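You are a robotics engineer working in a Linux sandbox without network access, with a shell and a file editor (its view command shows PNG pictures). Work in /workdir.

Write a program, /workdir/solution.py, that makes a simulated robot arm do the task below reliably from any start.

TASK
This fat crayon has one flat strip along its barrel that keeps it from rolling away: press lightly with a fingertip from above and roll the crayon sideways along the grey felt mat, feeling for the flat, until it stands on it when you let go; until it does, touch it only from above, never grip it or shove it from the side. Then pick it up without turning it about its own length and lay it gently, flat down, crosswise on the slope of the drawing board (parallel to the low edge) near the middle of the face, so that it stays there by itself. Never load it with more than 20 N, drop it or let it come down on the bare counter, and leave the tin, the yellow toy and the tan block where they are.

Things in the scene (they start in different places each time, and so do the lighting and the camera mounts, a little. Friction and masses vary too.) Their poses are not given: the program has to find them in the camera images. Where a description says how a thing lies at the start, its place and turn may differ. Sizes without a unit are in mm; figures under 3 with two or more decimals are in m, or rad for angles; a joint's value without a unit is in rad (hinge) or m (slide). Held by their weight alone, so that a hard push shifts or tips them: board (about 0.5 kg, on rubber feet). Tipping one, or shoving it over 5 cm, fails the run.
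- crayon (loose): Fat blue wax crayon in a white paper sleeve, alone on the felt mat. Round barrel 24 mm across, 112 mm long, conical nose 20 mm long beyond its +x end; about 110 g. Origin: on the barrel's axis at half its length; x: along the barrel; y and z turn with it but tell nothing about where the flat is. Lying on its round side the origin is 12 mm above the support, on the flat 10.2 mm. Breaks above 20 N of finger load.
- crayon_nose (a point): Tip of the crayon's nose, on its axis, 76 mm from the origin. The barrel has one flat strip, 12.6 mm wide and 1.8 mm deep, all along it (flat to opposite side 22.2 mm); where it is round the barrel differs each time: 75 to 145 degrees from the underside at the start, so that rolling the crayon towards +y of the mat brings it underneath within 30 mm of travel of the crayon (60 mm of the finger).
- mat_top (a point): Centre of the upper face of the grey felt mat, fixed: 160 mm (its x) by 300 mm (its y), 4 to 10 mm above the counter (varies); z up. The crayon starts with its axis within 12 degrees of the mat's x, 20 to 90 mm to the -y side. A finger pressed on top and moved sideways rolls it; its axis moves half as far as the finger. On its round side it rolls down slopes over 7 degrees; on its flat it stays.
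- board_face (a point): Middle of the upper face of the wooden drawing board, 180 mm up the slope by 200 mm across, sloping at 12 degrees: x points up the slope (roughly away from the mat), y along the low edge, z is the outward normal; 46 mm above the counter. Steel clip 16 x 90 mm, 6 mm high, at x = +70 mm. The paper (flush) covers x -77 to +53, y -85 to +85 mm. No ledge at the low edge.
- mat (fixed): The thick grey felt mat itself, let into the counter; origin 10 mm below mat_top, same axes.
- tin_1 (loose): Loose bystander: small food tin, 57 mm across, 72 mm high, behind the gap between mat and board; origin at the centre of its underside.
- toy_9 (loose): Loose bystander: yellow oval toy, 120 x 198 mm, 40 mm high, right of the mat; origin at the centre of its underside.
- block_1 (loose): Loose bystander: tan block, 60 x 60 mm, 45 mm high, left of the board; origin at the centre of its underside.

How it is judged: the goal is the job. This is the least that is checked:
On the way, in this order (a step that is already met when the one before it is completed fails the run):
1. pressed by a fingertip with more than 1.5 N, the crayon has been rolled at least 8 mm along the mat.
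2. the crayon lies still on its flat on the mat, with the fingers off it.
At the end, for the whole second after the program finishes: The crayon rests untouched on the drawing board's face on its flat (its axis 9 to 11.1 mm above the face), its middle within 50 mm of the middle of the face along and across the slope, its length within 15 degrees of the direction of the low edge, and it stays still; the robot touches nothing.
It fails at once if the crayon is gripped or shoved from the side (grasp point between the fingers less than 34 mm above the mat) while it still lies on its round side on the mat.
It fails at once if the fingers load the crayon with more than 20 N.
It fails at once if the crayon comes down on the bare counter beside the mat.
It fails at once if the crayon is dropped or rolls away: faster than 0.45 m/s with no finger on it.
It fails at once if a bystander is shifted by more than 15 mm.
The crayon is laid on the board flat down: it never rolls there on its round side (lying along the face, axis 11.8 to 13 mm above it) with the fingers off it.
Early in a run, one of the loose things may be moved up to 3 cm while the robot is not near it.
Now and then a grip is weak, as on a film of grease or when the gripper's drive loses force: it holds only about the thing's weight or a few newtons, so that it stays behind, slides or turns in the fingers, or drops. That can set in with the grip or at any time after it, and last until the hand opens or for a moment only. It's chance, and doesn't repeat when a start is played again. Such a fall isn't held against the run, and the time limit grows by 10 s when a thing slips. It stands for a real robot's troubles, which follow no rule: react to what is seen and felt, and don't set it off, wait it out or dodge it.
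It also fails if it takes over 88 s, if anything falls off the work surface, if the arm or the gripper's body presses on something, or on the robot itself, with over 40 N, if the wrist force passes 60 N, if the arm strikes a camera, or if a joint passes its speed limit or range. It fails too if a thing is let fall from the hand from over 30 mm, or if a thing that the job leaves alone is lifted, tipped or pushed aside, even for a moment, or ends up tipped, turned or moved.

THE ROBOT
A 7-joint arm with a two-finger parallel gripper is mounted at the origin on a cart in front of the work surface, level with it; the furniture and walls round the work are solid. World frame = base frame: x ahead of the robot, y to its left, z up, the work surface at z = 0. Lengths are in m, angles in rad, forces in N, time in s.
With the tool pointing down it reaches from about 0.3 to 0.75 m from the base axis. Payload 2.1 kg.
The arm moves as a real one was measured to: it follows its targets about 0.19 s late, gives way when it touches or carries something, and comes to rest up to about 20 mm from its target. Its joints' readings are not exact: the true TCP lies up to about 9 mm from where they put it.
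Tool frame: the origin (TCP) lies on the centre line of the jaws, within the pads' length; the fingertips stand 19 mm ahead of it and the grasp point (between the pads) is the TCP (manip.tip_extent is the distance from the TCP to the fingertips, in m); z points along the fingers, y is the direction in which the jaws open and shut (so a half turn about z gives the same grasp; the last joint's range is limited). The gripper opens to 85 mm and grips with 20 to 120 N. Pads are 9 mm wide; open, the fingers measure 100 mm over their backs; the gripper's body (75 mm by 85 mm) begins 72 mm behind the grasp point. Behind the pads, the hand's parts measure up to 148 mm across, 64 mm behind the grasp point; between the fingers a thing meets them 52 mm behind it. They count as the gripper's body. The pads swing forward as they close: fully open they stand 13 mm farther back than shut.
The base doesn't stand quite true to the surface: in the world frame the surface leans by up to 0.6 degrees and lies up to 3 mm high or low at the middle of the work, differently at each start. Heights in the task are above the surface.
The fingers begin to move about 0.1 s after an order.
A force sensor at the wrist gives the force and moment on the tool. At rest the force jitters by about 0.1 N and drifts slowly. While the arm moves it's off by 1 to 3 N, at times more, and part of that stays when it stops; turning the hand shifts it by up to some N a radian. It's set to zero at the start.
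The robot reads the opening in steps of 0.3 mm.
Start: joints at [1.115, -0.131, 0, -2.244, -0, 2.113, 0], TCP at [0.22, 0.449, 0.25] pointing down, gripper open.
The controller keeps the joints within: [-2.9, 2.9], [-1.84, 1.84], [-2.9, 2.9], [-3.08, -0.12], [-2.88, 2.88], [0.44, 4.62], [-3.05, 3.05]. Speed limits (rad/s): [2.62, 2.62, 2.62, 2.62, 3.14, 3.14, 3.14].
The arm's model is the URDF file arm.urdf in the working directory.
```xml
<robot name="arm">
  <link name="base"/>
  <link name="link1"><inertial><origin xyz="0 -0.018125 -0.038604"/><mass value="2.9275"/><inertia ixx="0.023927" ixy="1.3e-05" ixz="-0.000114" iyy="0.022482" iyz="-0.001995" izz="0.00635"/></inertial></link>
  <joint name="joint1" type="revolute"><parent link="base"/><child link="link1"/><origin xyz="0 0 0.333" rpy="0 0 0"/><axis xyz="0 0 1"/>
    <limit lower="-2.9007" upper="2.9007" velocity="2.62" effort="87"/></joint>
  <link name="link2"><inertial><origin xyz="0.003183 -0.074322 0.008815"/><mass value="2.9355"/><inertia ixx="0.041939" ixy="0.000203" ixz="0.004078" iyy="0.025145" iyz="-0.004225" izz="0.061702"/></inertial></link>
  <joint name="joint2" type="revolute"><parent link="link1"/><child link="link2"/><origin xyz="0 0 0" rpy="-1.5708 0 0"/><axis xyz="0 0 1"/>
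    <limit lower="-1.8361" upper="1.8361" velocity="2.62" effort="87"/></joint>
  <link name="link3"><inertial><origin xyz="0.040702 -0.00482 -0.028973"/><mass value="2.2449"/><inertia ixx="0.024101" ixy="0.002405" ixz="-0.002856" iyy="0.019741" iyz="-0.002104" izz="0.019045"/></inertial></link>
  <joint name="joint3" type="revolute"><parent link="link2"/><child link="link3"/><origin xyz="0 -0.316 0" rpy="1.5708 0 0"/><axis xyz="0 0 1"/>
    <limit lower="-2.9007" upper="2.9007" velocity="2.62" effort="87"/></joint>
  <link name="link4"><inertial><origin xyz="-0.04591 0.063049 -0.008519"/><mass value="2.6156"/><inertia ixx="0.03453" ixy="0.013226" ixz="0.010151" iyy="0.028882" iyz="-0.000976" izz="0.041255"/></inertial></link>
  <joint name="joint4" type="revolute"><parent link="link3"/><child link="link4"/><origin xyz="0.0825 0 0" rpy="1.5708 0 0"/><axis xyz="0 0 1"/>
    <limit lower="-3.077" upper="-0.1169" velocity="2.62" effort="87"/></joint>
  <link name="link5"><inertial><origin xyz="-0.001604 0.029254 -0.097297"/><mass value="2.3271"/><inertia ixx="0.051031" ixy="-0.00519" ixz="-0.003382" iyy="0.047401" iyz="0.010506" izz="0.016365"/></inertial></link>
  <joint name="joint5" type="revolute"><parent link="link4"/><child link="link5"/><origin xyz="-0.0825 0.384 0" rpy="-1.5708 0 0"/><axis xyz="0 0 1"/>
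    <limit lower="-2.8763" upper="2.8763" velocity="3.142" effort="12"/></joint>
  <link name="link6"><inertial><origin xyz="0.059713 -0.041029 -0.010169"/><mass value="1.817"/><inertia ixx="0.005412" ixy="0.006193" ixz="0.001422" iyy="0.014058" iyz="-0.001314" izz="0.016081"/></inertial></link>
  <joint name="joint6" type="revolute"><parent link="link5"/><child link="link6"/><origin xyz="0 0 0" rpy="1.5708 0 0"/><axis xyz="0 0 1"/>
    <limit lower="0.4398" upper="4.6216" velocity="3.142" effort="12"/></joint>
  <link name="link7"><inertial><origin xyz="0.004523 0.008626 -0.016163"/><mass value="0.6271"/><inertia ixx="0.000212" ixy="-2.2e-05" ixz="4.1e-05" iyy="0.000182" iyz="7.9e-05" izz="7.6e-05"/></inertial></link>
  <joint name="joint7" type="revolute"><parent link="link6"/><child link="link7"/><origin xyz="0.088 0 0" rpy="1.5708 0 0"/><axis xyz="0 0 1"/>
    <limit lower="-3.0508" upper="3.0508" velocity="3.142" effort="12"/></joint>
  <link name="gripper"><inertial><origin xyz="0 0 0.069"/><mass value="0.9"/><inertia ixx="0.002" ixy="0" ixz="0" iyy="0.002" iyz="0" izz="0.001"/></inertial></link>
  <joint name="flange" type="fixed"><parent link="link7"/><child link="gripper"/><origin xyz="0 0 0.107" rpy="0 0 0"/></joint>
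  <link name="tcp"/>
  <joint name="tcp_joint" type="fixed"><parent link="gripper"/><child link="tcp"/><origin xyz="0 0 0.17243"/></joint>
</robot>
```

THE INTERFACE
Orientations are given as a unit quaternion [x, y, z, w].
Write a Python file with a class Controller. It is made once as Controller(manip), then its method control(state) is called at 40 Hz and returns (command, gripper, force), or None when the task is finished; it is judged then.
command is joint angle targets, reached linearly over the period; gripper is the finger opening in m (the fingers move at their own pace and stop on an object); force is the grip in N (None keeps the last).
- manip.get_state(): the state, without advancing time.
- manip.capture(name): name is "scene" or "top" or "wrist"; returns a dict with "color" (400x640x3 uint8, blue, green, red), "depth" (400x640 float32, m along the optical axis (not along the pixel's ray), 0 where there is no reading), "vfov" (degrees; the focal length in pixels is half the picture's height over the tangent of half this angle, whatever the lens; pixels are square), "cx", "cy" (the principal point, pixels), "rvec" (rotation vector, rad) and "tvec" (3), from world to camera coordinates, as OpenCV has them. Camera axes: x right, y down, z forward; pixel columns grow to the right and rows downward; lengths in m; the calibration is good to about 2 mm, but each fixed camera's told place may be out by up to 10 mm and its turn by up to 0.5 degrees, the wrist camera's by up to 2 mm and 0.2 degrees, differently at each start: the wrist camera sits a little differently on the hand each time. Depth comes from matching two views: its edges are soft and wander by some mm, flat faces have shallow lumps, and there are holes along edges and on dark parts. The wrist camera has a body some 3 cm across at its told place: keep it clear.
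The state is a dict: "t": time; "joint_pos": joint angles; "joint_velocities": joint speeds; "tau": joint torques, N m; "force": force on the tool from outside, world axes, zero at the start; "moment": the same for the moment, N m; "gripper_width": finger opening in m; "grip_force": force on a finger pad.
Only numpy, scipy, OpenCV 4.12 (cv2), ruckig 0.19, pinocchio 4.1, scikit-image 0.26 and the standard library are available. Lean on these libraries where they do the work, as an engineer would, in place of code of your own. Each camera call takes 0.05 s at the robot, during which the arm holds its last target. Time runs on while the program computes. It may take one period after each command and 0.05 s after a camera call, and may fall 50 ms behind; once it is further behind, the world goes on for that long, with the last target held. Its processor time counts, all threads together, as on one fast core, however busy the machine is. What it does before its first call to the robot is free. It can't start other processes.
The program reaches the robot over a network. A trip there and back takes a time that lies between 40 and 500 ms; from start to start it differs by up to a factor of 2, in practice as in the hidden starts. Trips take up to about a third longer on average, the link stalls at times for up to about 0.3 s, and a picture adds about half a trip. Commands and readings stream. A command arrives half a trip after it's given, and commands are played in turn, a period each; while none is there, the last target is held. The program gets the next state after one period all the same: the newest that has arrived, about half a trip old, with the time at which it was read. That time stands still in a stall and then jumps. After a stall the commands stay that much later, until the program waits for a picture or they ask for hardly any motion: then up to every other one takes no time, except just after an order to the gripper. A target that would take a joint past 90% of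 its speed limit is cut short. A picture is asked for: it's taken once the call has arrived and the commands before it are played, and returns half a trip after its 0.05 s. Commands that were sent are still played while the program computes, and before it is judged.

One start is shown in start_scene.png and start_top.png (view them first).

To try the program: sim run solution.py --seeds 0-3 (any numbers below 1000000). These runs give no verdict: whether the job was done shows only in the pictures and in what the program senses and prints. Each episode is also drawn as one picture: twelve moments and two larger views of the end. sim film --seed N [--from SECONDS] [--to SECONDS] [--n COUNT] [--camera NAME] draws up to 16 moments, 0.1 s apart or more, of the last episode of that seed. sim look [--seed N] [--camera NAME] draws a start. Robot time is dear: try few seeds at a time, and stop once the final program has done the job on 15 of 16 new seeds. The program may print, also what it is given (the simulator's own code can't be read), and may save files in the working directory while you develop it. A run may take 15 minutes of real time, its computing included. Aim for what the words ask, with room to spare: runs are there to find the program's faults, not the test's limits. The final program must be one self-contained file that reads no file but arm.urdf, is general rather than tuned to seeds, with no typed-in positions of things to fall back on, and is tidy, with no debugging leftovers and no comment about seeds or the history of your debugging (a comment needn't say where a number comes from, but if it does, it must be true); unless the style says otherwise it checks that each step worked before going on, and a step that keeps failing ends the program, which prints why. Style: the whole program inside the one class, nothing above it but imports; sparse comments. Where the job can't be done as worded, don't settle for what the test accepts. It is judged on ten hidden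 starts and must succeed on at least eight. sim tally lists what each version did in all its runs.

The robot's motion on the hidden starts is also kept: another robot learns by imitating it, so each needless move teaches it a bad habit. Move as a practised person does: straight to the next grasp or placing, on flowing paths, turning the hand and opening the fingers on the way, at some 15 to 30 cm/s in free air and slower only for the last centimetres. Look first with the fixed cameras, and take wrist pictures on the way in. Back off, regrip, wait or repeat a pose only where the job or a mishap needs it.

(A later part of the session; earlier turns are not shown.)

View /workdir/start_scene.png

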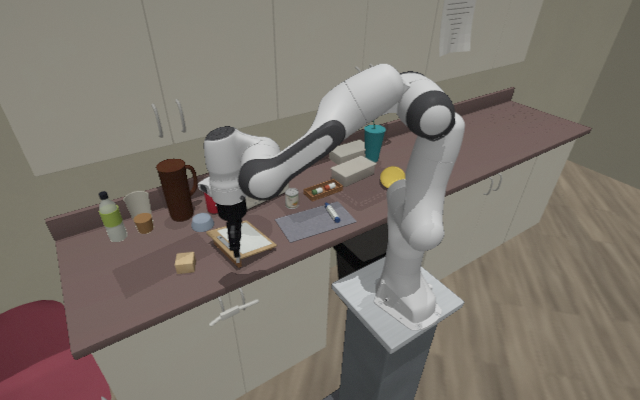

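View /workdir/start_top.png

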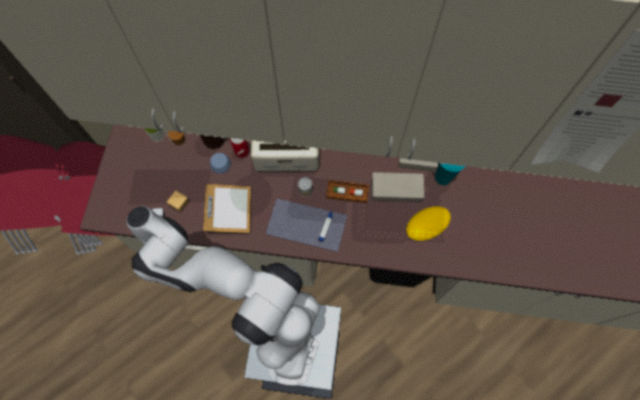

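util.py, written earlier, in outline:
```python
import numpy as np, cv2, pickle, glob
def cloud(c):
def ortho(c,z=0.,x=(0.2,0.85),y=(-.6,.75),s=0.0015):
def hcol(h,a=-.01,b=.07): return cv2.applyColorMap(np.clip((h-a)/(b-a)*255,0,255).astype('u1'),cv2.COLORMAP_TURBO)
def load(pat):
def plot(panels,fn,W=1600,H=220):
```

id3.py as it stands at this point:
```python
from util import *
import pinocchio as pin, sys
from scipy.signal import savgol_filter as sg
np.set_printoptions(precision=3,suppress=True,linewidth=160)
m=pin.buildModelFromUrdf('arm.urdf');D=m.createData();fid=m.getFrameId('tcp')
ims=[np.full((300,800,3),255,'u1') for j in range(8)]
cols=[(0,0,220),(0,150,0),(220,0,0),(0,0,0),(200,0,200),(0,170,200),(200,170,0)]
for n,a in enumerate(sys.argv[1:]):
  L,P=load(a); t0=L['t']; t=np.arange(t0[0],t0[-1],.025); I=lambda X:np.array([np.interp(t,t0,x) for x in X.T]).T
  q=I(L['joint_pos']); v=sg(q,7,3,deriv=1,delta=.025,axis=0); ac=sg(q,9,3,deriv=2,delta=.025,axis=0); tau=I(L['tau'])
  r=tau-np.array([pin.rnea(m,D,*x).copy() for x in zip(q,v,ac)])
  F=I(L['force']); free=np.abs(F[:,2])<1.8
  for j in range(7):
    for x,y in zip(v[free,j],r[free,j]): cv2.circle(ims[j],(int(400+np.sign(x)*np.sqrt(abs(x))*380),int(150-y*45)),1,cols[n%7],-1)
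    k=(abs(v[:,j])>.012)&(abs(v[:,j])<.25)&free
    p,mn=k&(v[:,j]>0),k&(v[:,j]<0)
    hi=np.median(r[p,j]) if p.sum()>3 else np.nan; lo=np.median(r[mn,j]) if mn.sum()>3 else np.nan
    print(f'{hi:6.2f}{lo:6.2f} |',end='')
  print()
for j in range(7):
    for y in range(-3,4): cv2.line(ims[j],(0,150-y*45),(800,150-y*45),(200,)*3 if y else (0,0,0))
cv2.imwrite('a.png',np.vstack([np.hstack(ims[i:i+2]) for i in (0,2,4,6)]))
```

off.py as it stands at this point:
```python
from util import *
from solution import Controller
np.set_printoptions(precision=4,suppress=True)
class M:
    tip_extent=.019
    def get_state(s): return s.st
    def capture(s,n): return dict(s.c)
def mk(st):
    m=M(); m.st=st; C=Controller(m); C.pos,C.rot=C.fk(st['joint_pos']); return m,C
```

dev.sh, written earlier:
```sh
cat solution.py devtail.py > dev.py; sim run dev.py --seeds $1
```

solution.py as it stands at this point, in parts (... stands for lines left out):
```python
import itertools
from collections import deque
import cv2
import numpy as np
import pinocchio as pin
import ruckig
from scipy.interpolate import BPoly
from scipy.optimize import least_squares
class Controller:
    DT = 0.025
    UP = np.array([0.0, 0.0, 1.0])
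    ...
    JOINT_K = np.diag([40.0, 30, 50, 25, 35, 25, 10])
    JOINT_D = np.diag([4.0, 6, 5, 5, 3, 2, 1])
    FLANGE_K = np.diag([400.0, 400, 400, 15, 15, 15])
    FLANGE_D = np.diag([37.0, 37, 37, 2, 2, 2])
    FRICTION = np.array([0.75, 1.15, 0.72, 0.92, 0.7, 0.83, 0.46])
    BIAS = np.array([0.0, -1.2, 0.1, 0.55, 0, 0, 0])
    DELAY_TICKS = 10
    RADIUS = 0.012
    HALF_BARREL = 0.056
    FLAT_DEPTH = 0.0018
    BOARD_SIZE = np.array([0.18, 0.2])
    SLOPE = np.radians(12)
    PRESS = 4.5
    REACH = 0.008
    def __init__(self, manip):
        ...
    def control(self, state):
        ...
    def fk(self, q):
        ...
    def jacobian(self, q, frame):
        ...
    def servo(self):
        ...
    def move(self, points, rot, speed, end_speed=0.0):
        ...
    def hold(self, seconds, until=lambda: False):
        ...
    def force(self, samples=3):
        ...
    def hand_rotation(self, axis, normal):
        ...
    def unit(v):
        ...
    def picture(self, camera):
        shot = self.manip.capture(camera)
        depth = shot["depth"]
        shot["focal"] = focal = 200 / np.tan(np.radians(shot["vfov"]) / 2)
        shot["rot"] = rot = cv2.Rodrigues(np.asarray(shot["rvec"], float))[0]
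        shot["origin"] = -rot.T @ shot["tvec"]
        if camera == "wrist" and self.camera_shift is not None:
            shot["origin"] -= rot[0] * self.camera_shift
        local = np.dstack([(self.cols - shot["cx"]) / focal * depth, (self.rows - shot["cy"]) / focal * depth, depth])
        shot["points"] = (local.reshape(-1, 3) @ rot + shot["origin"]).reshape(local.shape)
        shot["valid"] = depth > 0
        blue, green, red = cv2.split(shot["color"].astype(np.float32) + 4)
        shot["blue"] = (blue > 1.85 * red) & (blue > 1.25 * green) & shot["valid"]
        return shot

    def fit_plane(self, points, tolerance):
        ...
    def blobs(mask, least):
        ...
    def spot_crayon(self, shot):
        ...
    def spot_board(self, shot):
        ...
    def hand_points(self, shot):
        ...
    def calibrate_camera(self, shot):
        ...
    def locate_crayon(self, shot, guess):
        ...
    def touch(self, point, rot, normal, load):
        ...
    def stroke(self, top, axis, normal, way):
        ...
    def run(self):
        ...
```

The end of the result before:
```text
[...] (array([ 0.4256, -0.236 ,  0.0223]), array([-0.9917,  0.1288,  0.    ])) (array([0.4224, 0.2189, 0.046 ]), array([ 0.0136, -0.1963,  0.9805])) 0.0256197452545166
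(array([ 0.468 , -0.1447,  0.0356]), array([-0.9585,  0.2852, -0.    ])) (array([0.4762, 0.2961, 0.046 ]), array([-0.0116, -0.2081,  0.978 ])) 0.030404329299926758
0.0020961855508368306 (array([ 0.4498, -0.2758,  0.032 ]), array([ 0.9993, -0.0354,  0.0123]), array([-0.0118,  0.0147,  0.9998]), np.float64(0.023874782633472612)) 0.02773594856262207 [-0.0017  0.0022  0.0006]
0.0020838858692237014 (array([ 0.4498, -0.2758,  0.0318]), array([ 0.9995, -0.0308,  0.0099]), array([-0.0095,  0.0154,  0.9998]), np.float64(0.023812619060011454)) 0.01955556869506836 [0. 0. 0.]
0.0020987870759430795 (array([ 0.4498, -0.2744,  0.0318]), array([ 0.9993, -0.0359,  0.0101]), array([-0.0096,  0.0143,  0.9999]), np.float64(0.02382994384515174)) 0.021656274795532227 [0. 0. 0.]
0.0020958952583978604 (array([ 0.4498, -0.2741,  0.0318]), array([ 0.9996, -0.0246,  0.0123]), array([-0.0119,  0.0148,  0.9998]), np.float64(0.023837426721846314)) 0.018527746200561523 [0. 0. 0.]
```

```bash
cd /workdir; bash dev.sh 0-1
```

```text
seed 0: ran (22.39 s, 0.12 s of it while the program computed)
  peaks (forces smoothed over 0.04 s; joint_speed as a share of its limit): {'wrist_N': 6.55, 'joint_speed': 0.33}
  printed:
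    e_24696_1228
    [ 0.4497 -0.2725  0.0265] [-0.9997  0.0246  0.    ] [0.452  0.1729 0.046 ] [ 0.0472 -0.2096  0.9766]
    3.7417 0.002091458379462845 [ 0.4497 -0.2744  0.032 ] [ 0.9995 -0.0289  0.0111] [-0.0107  0.0147  0.9998] 0.02381649187008642
    8.5083 0.0020958186316591817 [ 0.4516 -0.2503  0.0302] [ 0.9996 -0.0249  0.0116] [-0.0112  0.0136  0.9998] 0.02215538972056777
seed 1: ran (9.72 s)
  peaks (forces smoothed over 0.04 s; joint_speed as a share of its limit): {'wrist_N': 7.27, 'joint_speed': 0.3}
  printed:
    e_24696_1229
    [ 0.4461 -0.118   0.0138] [-0.9984 -0.0573 -0.    ] [0.4264 0.2969 0.046 ] [-0.0084 -0.2138  0.9768]
    3.2417 0.00024313882391857969 [ 0.4542 -0.1375  0.0322] [0.9976 0.0683 0.0068] [-0.0077  0.0128  0.9999] 0.0237879948596845
    Traceback (most recent call last):
      File "/workdir/dev.py", line 347, in control
        try: r=Plain.control(s,st)
               ~~~~~~~~~~~~~^^^^^^
      File "/workdir/dev.py", line 63, in control
        next(self.job)
        ~~~~^^^^^^^^^^
      File "/workdir/dev.py", line 302, in run
        top, axis, normal, height = self.locate_crayon(shot, top)
        ^^^^^^^^^^^^^^^^^^^^^^^^^
    TypeError: cannot unpack non-iterable NoneType object
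seed 0 drawn, picture: /workdir/pics/film_8_0.png
seed 1 drawn, picture: /workdir/pics/film_8_1.png
2 run
```

```bash
cd /workdir; cat > pl.py <<'E'
from util import *
import sys
L,P=load(sys.argv[1]); t=L['t']; a,b=(float(x) for x in sys.argv[2:4]) if len(sys.argv)>2 else (0,99)
k=(t>a)&(t<b); pd=np.vstack([np.repeat(L['pc'][:1],10,0),L['pc'][:-10]]); T=t[k]
plot([('p-pc(delayed)',T,((L['p']-pd)[k]*1e3).clip(-10,10)),('er deg',T,np.degrees(L['er'][k]).clip(-2,2)),('F',T,L['force'][k]),('z',T,(np.c_[L['p'][k,2],L['pc'][k,2]]*1e3).clip(None,float(sys.argv[4]) if len(sys.argv)>4 else 999)),('y',T,np.c_[L['p'][k,1],L['pc'][k,1]]*1e3),('w, wc, gripF',T,np.c_[L['gripper_width'][k]*1e3,L['wc'][k]*1e3,L['grip_force'][k]].clip(0,50)),('trim',T,L['trim'][k])],'a.png')
W=[c['color'] for n,_,_,c in P if n=='wrist']
if W:
  W+=[W[0]*0]*(-len(W)%3); cv2.imwrite('b.png',np.vstack([np.hstack(W[i:i+3]) for i in range(0,len(W),3)]))
E
python3 id3.py 1228 1229; python3 pl.py 1229 3.5 10 40; cp a.png c.png; cp b.png d.png; python3 pl.py 1228 3 22 40
```

View /workdir/a.png

View /workdir/b.png

View /workdir/c.png

View /workdir/d.png

```text
  0.59 -0.76 | -0.19 -2.50 |  0.64 -0.58 |  1.66 -0.11 |  0.79 -0.69 |  0.83 -0.77 |  0.46 -0.46 |
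   nan -0.56 |  0.13 -2.00 |   nan -0.66 |  1.57 -0.05 |   nan -0.67 |  0.84 -0.84 |  0.45 -0.47 |
```

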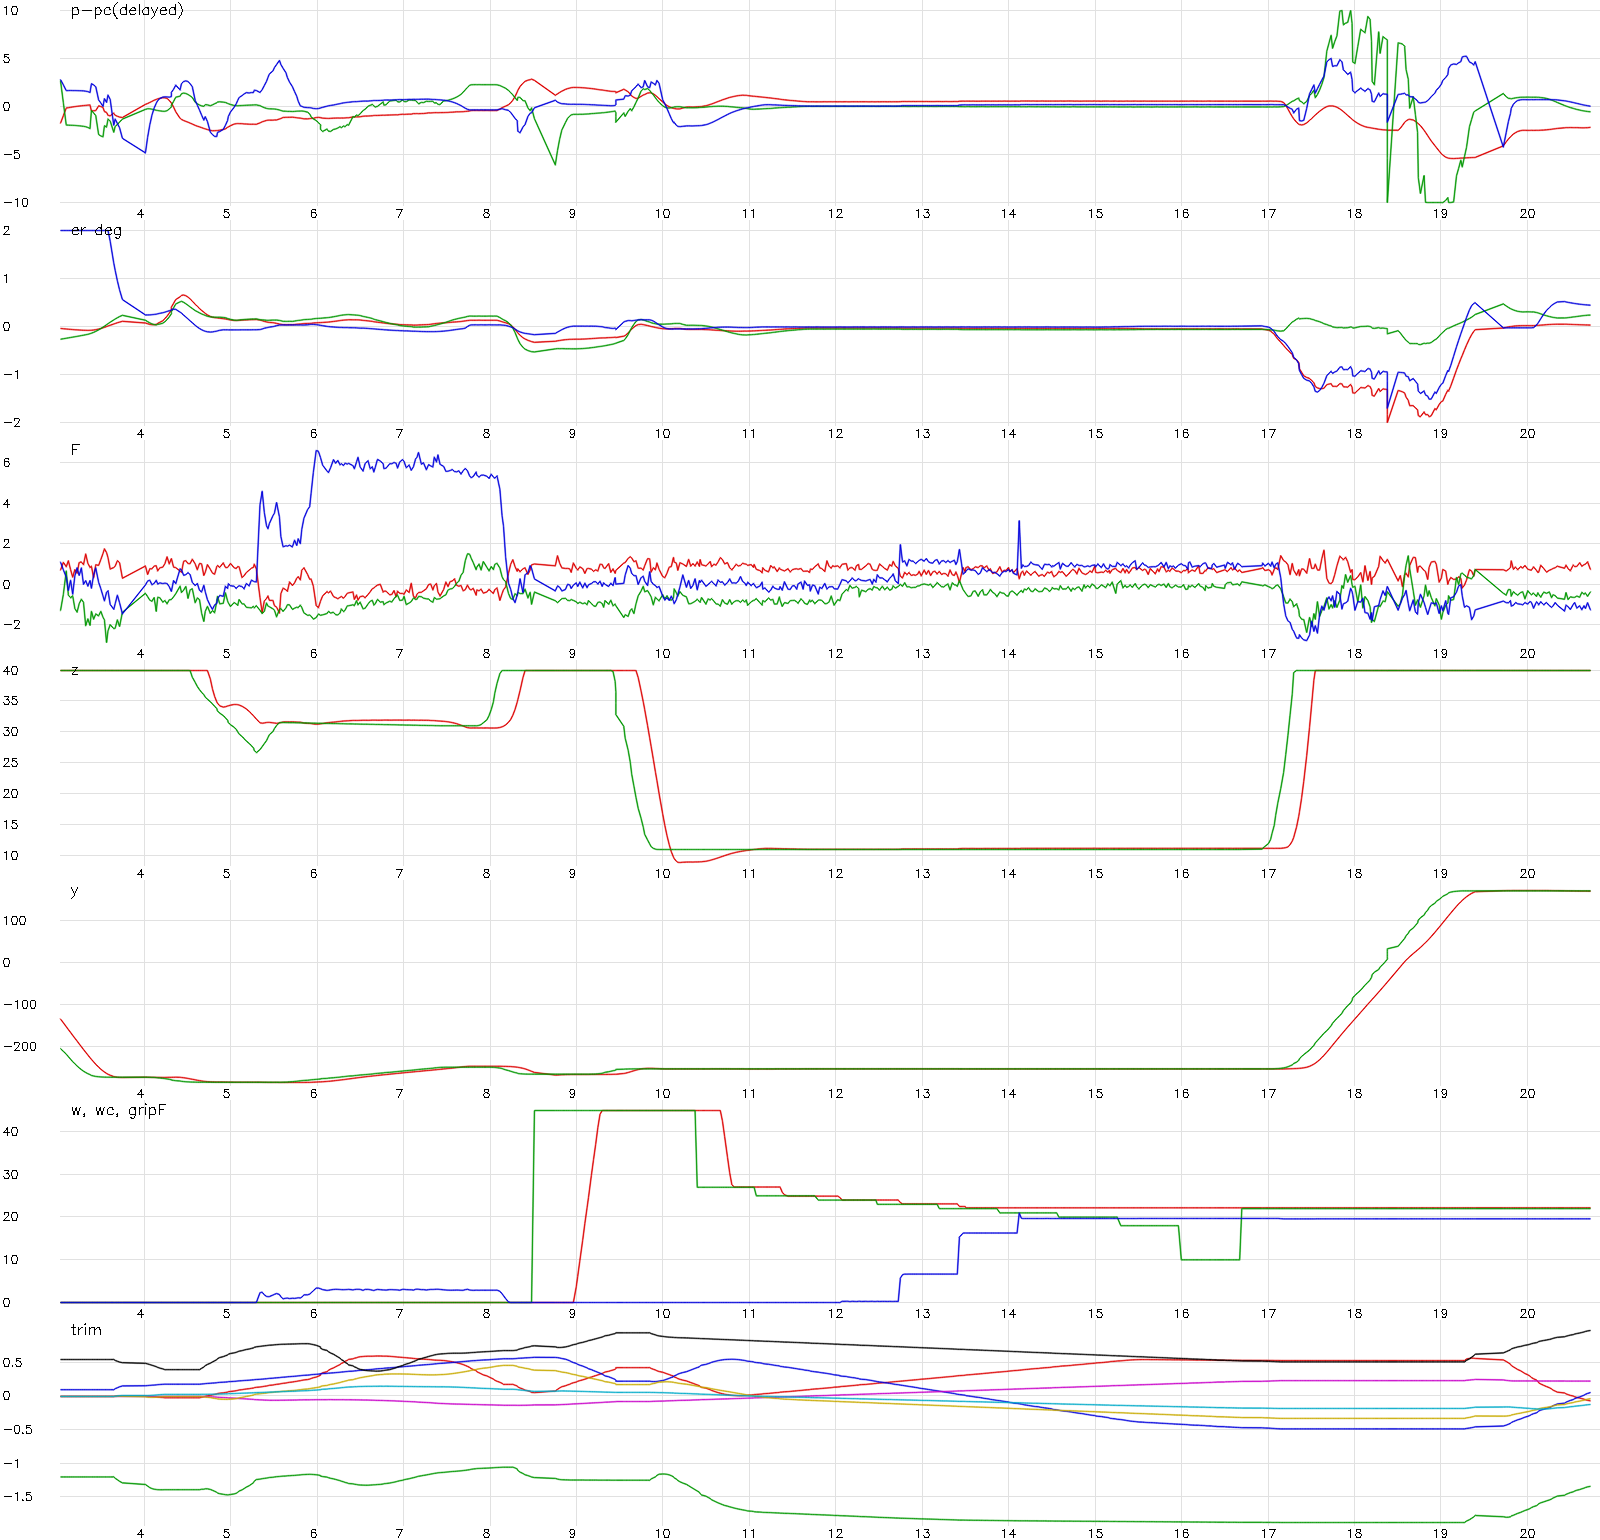

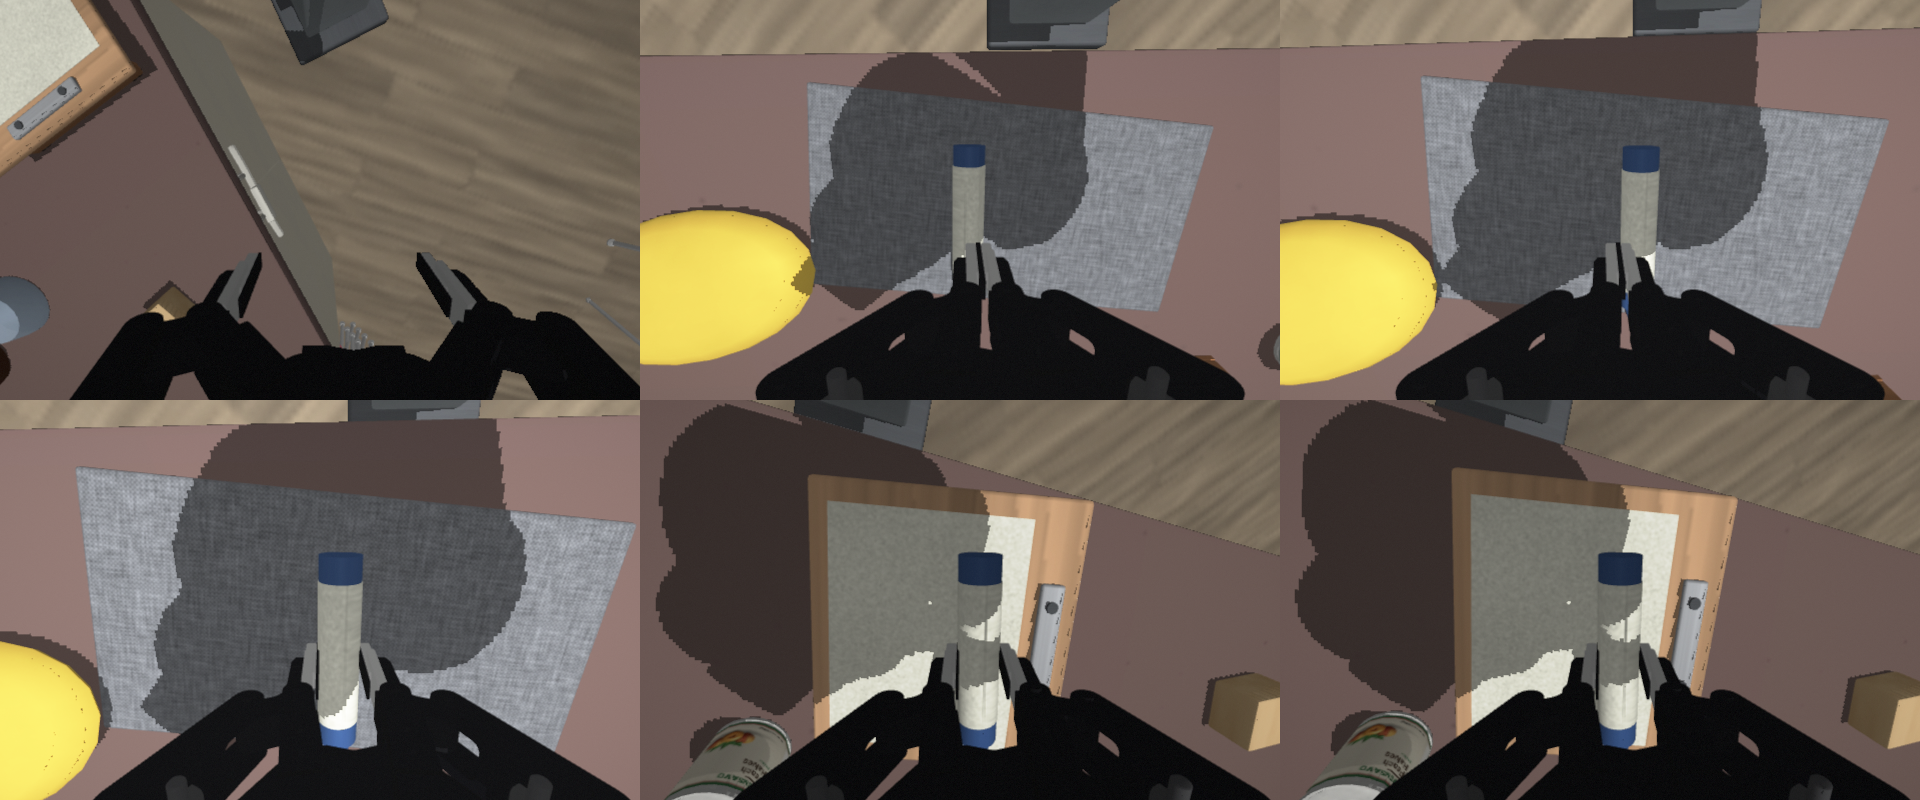

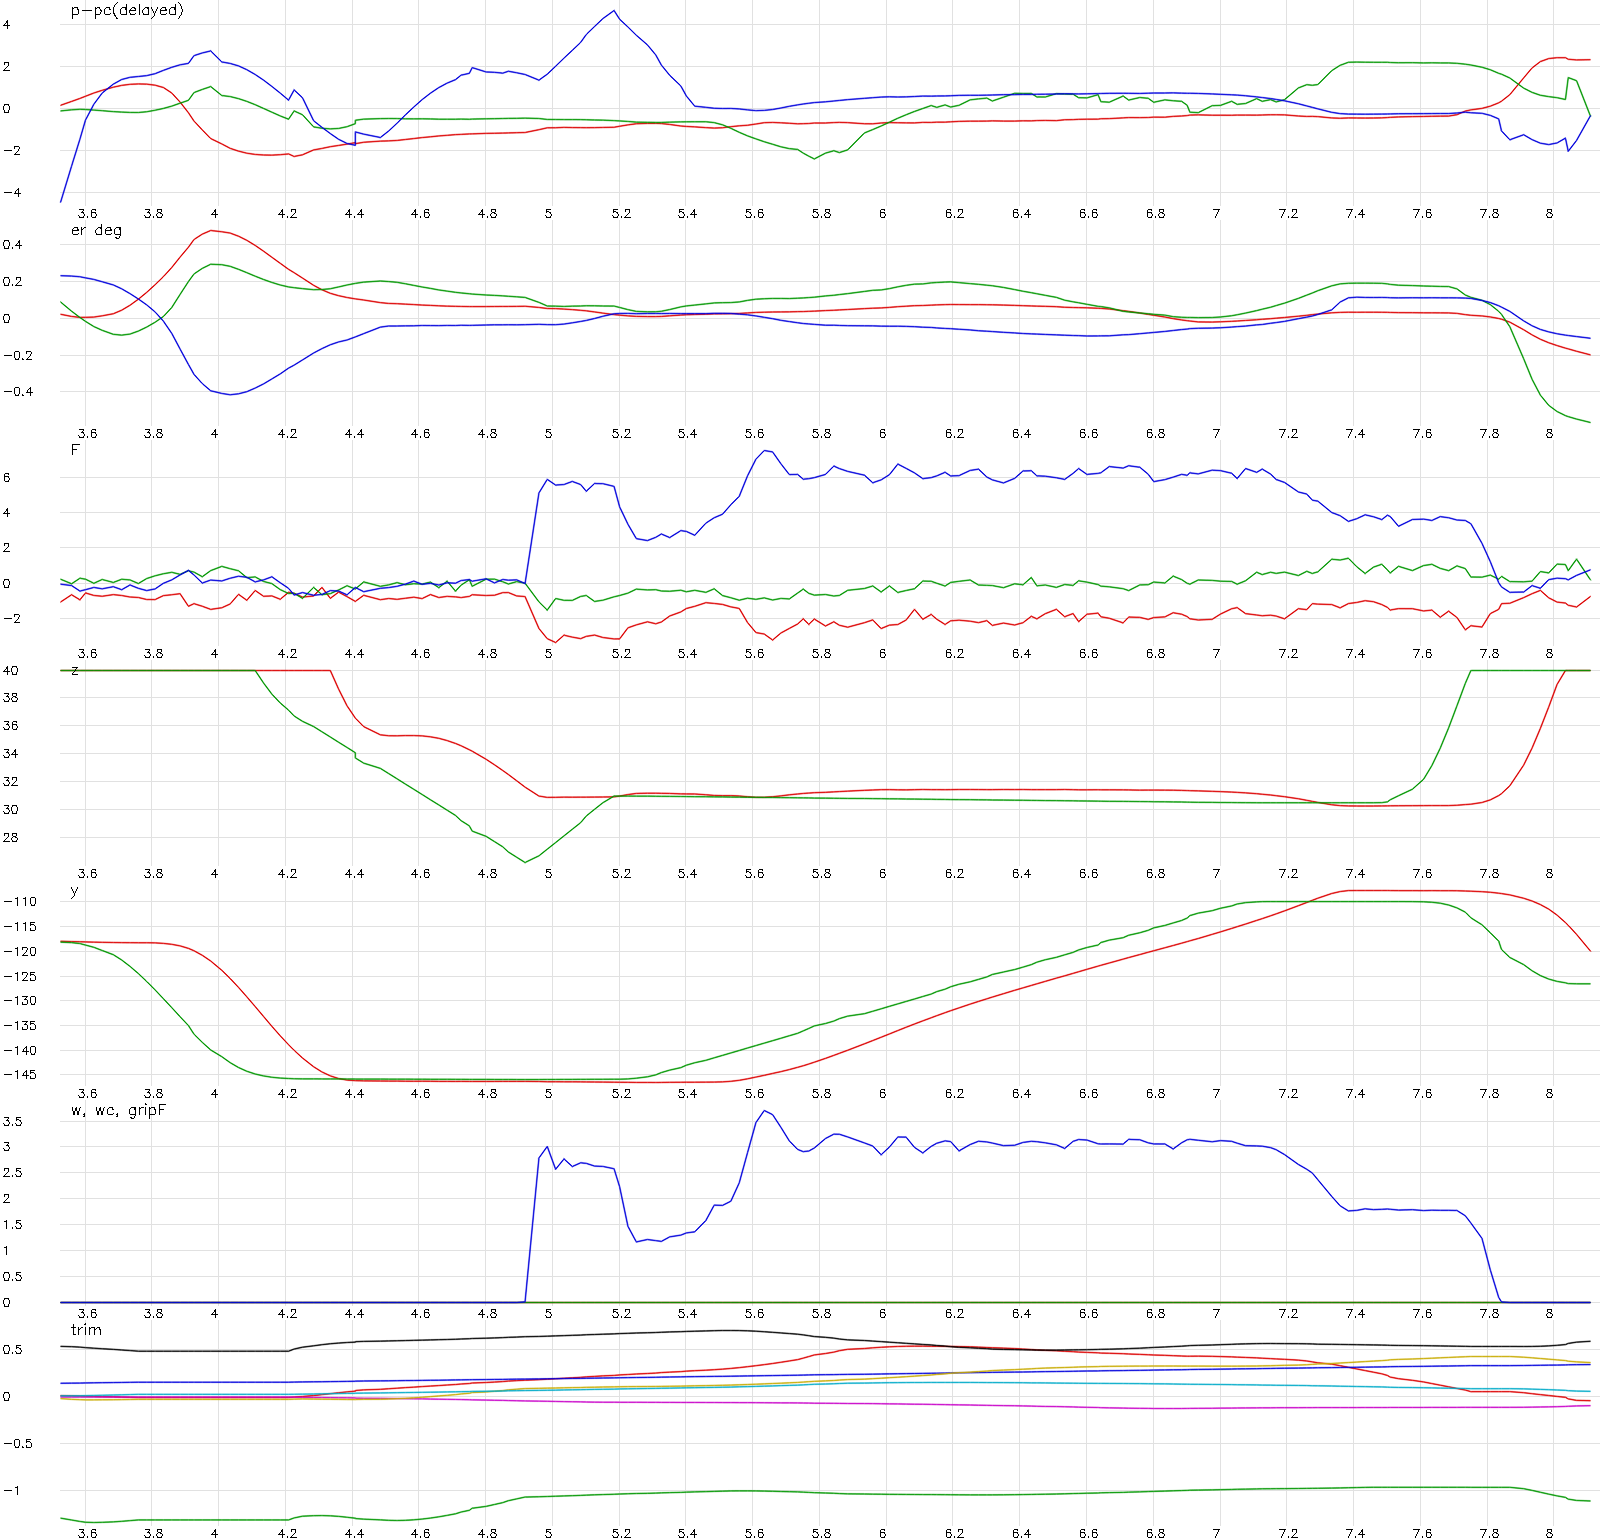

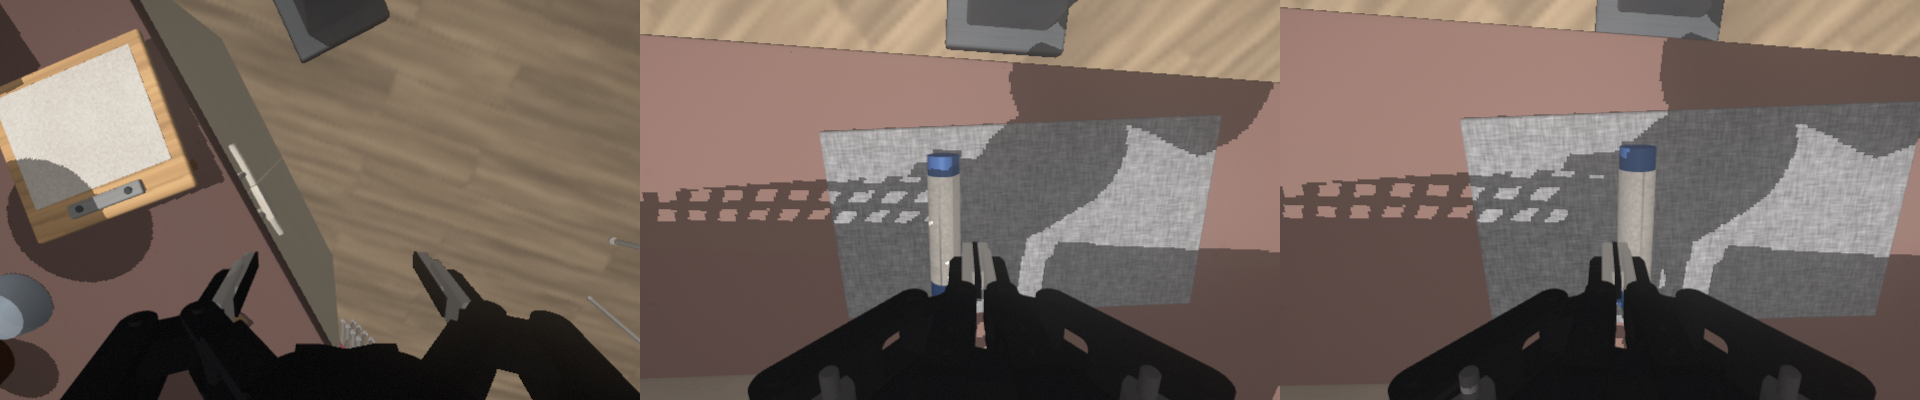

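```bash
cd /workdir; sed -i 's/(blue > 1.85 \* red)/(blue > 1.5 * red)/' solution.py; cat > prof.py <<'E'
from off import *
import sys
pan=[]
for a in sys.argv[1:]:
  L,P=load(a); m,C=mk(P[0][2]); m.c=[p for p in P if p[0]=='wrist'][0][3]; shot=C.picture('wrist'); C.mount = C.rot.T @ (shot['origin'] - C.pos), C.rot.T @ shot['rot'].T
  W=[p for p in P if p[0]=='wrist'][1:3]; res=[]
  for n,i,st,c in W:
    m.c=c; s=C.picture(n)
    if C.camera_shift is None: C.camera_shift=C.calibrate_camera(s); s=C.picture(n)
    r=C.locate_crayon(s,L['p'][i]); print(r); res.append(r)
    b=c['color'][s['blue']]; print(np.percentile((b[:,0]+4.)/(b[:,2]+4.),[10,50,90]))
  top,ax,nm,h=res[0]; way=np.cross(nm,ax)
  k=(L['push'][:,2]<-4); k=k|np.roll(k,8); y=(L['p'][k]-top)@way*1e3
  print('crayon moved',(res[1][0]-top)@way*1e3)
  pan+=[(a+' h',y,(L['p'][k]-top)@nm*1e3),('F way, 2*pad',y,np.c_[L['force'][k]@way,2*L['grip_force'][k]])]
plot(pan,'a.png',H=300)
E
python3 prof.py 1228 1229
```

View /workdir/a.png

```text
(array([ 0.4497, -0.2765,  0.032 ]), array([ 0.9995, -0.0273,  0.0137]), array([-0.0133,  0.0148,  0.9998]), np.float64(0.02386717893345556))
[1.9565 2.0714 2.1316]
(array([ 0.4515, -0.2524,  0.0302]), array([ 0.9996, -0.0254,  0.0129]), array([-0.0126,  0.0133,  0.9998]), np.float64(0.022131354560071943))
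[1.9762 2.0488 2.122 ]
crayon moved 24.14266808785169
(array([ 0.4542, -0.1378,  0.0322]), array([0.9977, 0.0679, 0.0063]), array([-0.0071,  0.0127,  0.9999]), np.float64(0.023801848915575956))
[1.5516 1.7838 1.9245]
Traceback (most recent call last):
  File "/workdir/prof.py", line 10, in <module>
    r=C.locate_crayon(s,L['p'][i]); print(r); res.append(r)
                        ~~~~~~^^^
IndexError: index 300 is out of bounds for axis 0 with size 300
```

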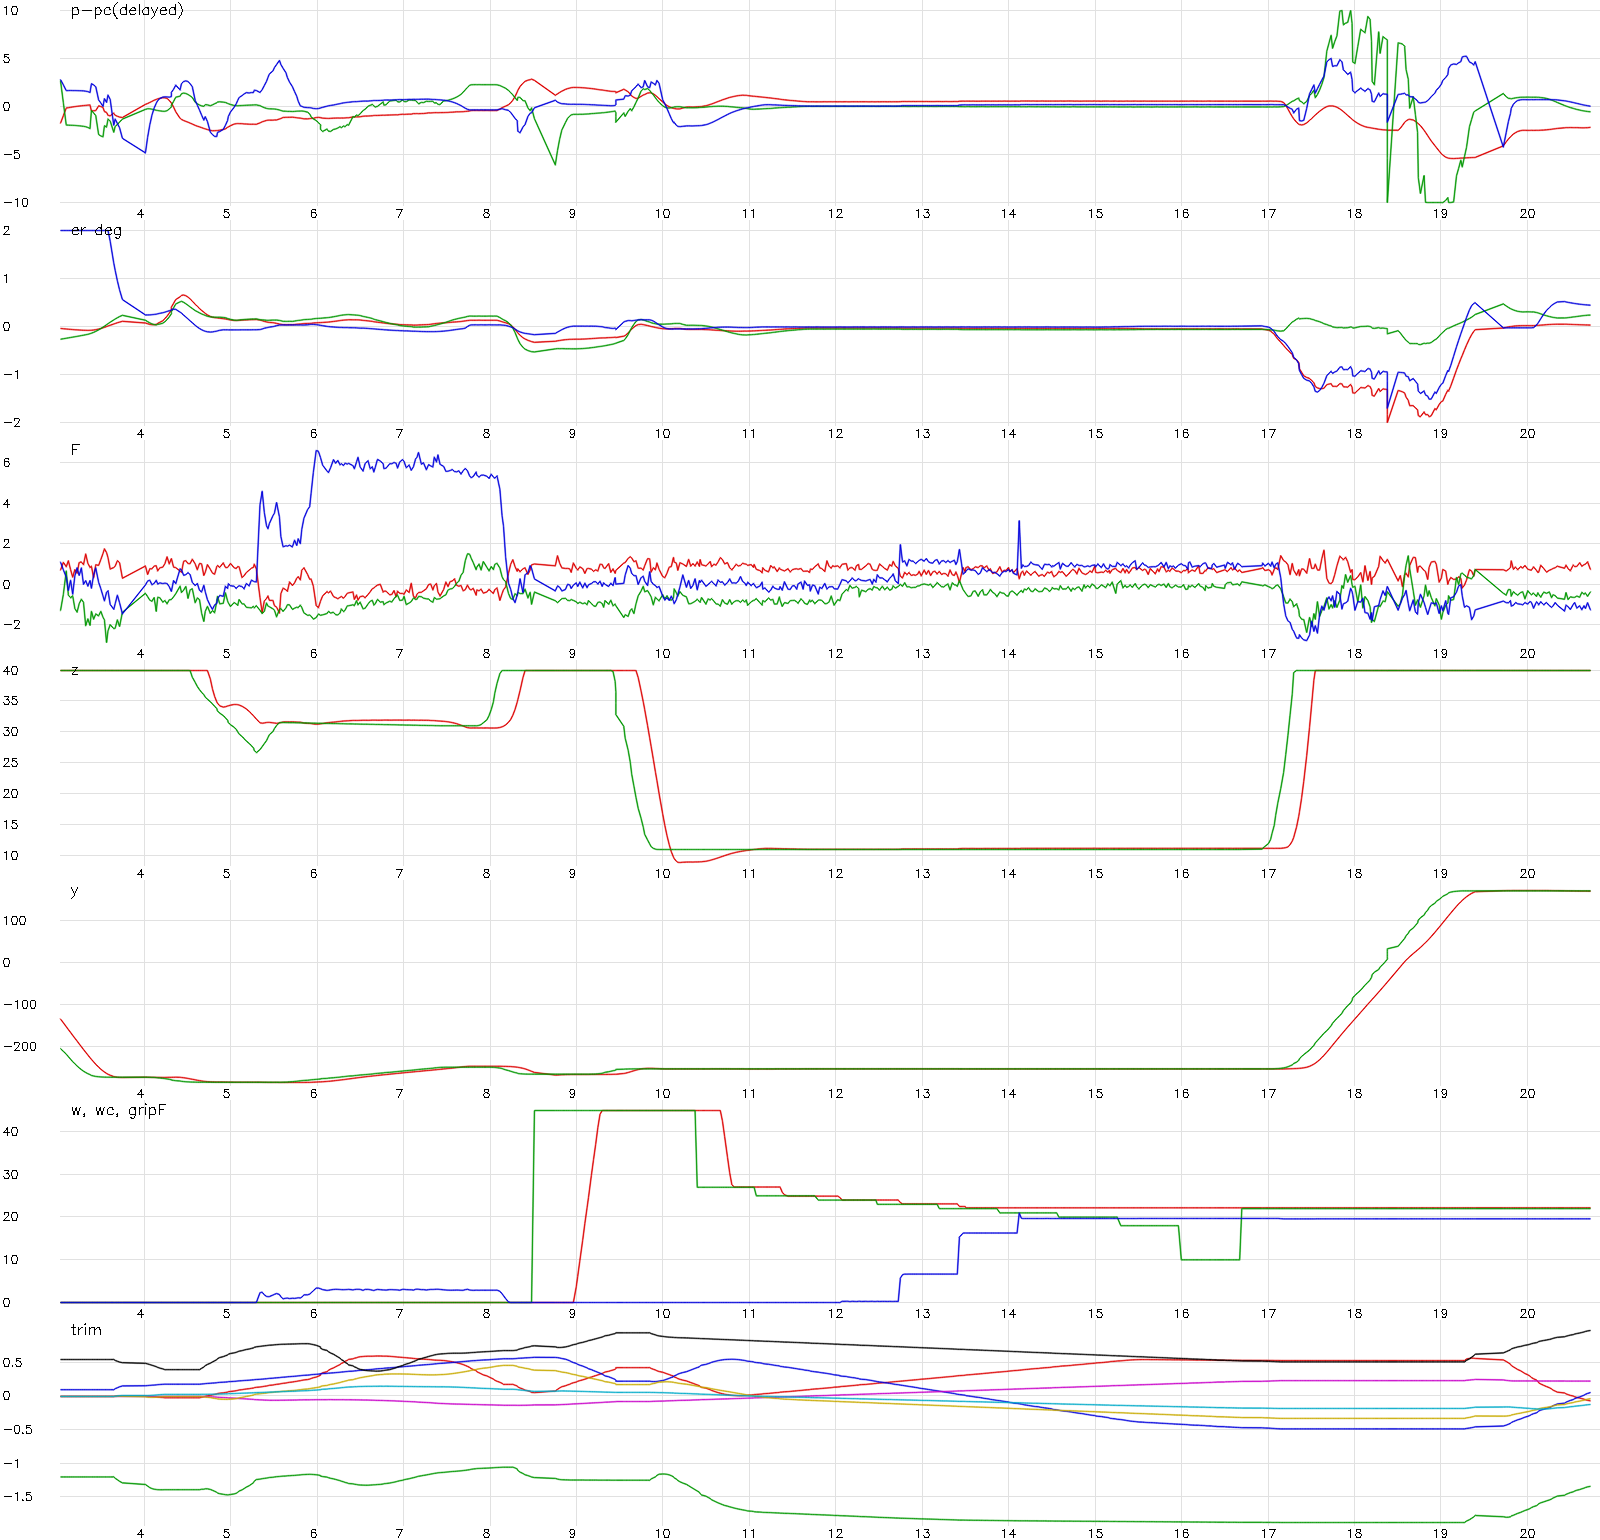

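```bash
cd /workdir; sed -i "s/L\['p'\]\[i\]/L['p'][i-1]/" prof.py; python3 prof.py 1228 1229
```

View /workdir/a.png

```text
(array([ 0.4497, -0.2765,  0.032 ]), array([ 0.9995, -0.0286,  0.0114]), array([-0.011 ,  0.0146,  0.9998]), np.float64(0.023790467124994746))
[1.9565 2.0714 2.1316]
(array([ 0.4515, -0.2524,  0.0302]), array([ 0.9996, -0.0252,  0.0127]), array([-0.0123,  0.0139,  0.9998]), np.float64(0.022164974606007016))
[1.9762 2.0488 2.122 ]
crayon moved 24.192785927544207
(array([ 0.4542, -0.1378,  0.0322]), array([0.9977, 0.0679, 0.0063]), array([-0.0071,  0.0127,  0.9999]), np.float64(0.023801848915575956))
[1.5516 1.7838 1.9245]
(array([ 0.4531, -0.114 ,  0.0301]), array([0.9979, 0.0649, 0.0077]), array([-0.0085,  0.0129,  0.9999]), np.float64(0.02206131561535668))
[1.5362 1.5797 1.7745]
crayon moved 23.823146170157973
```

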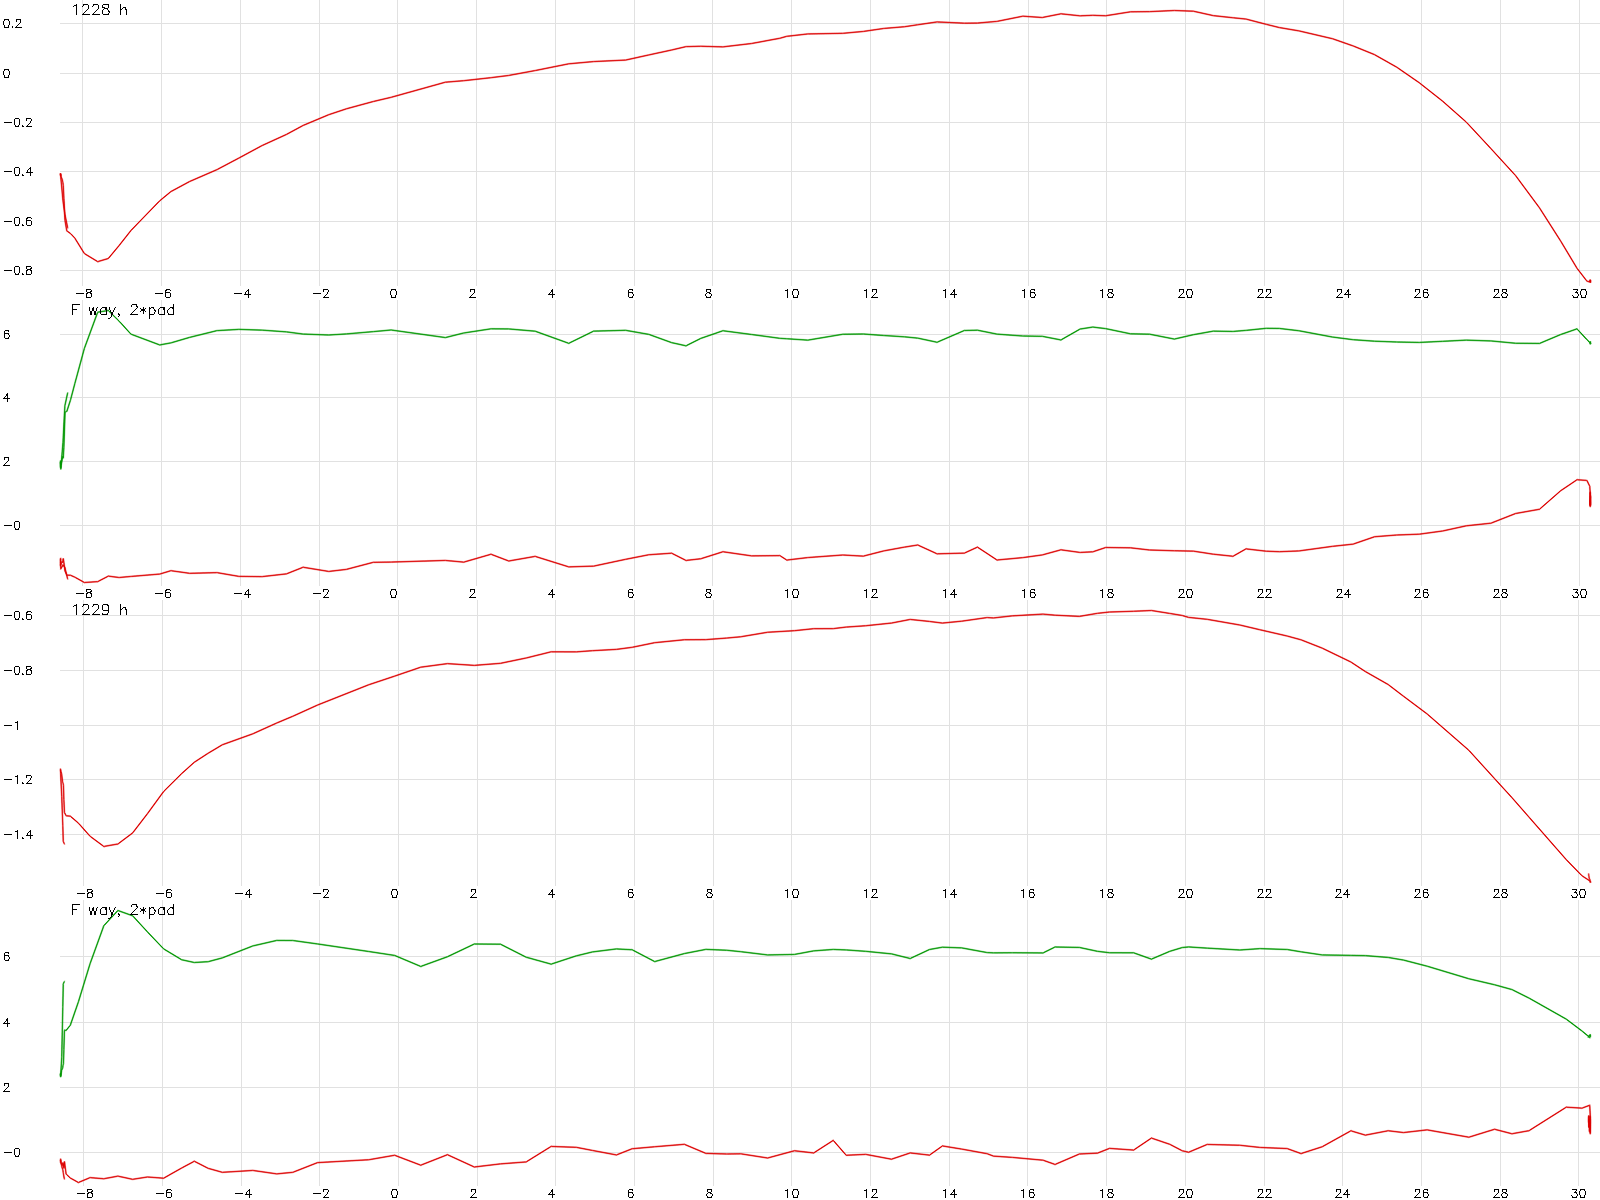

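```bash
cd /workdir; cat > t.py <<'E'
from off import *
for p in sorted(glob.glob('data/p*.pkl')):
    d=pickle.load(open(p,'rb')); m,C=mk(d['st']); m.c=d['wrist']; s=C.picture('wrist'); P=s['points']
    c,n=C.fit_plane(P[s['valid']&(abs(P[...,2])<.02)],.002); print(c,n,s['rot']@(n-[0,0,1]))
for a in ('1228','1229'):
  L,W=load(a)
  for nme,i,st,c in W:
    if nme!='wrist': continue
    m.c=c; s=C.picture('wrist'); P=s['points']; col=s['color'].astype(int)
    k=s['valid']&(abs(P[...,2])<.02)&(col[...,2]>col[...,0]*1.15)&(col[...,2]>col[...,1]*1.15)
    c,n=C.fit_plane(P[k],.002); print(a,c,n,s['rot']@(n-[0,0,1]))
L,W=load('1228'); print(np.c_[L['t'],L['wc']*1e3,L['gripper_width']*1e3,L['grip_force']][(L['t']>12.6)&(L['t']<14.3)][::2])
print(L['cpu'].mean(),np.sort(L['cpu'])[-10:])
E
python3 t.py
```

```text
[0.4929 0.4058 0.0121] [-0.0206 -0.0167  0.9996] [ 0.0111 -0.0232 -0.0062]
[0.5056 0.413  0.0078] [-0.0109 -0.0117  0.9999] [ 0.0046 -0.0148 -0.0041]
[0.5108 0.4313 0.0076] [-0.03   -0.0145  0.9994] [ 0.0205 -0.0254 -0.0066]
[0.4862 0.3985 0.0084] [-0.0183 -0.0192  0.9996] [ 0.008  -0.0244 -0.0066]
1228 [0.4945 0.4023 0.0121] [-0.0208 -0.0163  0.9996] [ 0.0116 -0.023  -0.0062]
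1228 [ 0.4262 -0.264   0.0035] [-0.0125  0.0147  0.9998] [ 0.0144 -0.0124 -0.0033]
1228 [ 0.4104 -0.2747  0.0036] [-0.0135  0.0135  0.9998] [ 0.0131 -0.0133 -0.0042]
1228 [ 0.3938 -0.2536  0.0034] [-0.0136  0.0124  0.9998] [ 0.0121 -0.0133 -0.004 ]
1228 [0.4442 0.1664 0.006 ] [-0.0194  0.0051  0.9998] [ 0.009  -0.0178 -0.0026]
1228 [0.442  0.1717 0.0058] [-0.019   0.0051  0.9998] [ 0.009  -0.0173 -0.0026]
1229 [0.4935 0.409  0.0076] [-0.011  -0.0117  0.9999] [ 0.0047 -0.0148 -0.0041]
1229 [ 0.4391 -0.1629  0.0039] [-0.0087  0.0137  0.9999] [ 0.0142 -0.0076 -0.002 ]
1229 [ 0.4332 -0.2015  0.0041] [-0.0092  0.0127  0.9999] [ 0.0133 -0.0079 -0.0025]
[[12.6167 23.     24.016   0.2633]
 [12.6583 23.     24.016   0.2441]
 [12.7167 23.     24.016   0.2468]
 [12.7667 23.     23.104   6.5212]
 [12.8167 23.     23.104   6.65  ]
 [12.8667 23.     23.104   6.6538]
 [12.9167 23.     23.104   6.6545]
 [12.9583 23.     23.104   6.6555]
 [13.0167 23.     23.104   6.6548]
 [13.0667 23.     23.104   6.655 ]
 [13.1167 23.     23.104   6.6558]
 [13.1667 23.     23.104   6.656 ]
 [13.2167 22.     23.104   6.6556]
 [13.2667 22.     23.104   6.6554]
 [13.3167 22.     23.104   6.656 ]
 [13.3667 22.     23.104   6.6559]
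 [13.4    22.     23.104   6.6555]
 [13.4667 22.     22.496  16.2561]
 [13.5    22.     22.192  16.2813]
 [13.5583 22.     22.192  16.2798]
 [13.6083 22.     22.192  16.2812]
 [13.6667 22.     22.192  16.2823]
 [13.7083 22.     22.192  16.2826]
 [13.7667 22.     22.192  16.2825]
 [13.8083 22.     22.192  16.2812]
 [13.8583 22.     22.192  16.281 ]
 [13.9167 21.     22.192  16.2813]
 [13.9667 21.     22.192  16.2811]
 [14.0083 21.     22.192  16.2812]
 [14.05   21.     22.192  16.2815]
 [14.1167 21.     22.192  20.9479]
 [14.1583 21.     22.192  19.6853]
 [14.2    21.     22.192  19.6823]
 [14.25   21.     22.192  19.6849]]
0.0003530763479948242 [0.0012 0.0012 0.0013 0.0013 0.0013 0.0105 0.0232 0.0284 0.0344 0.0895]
```

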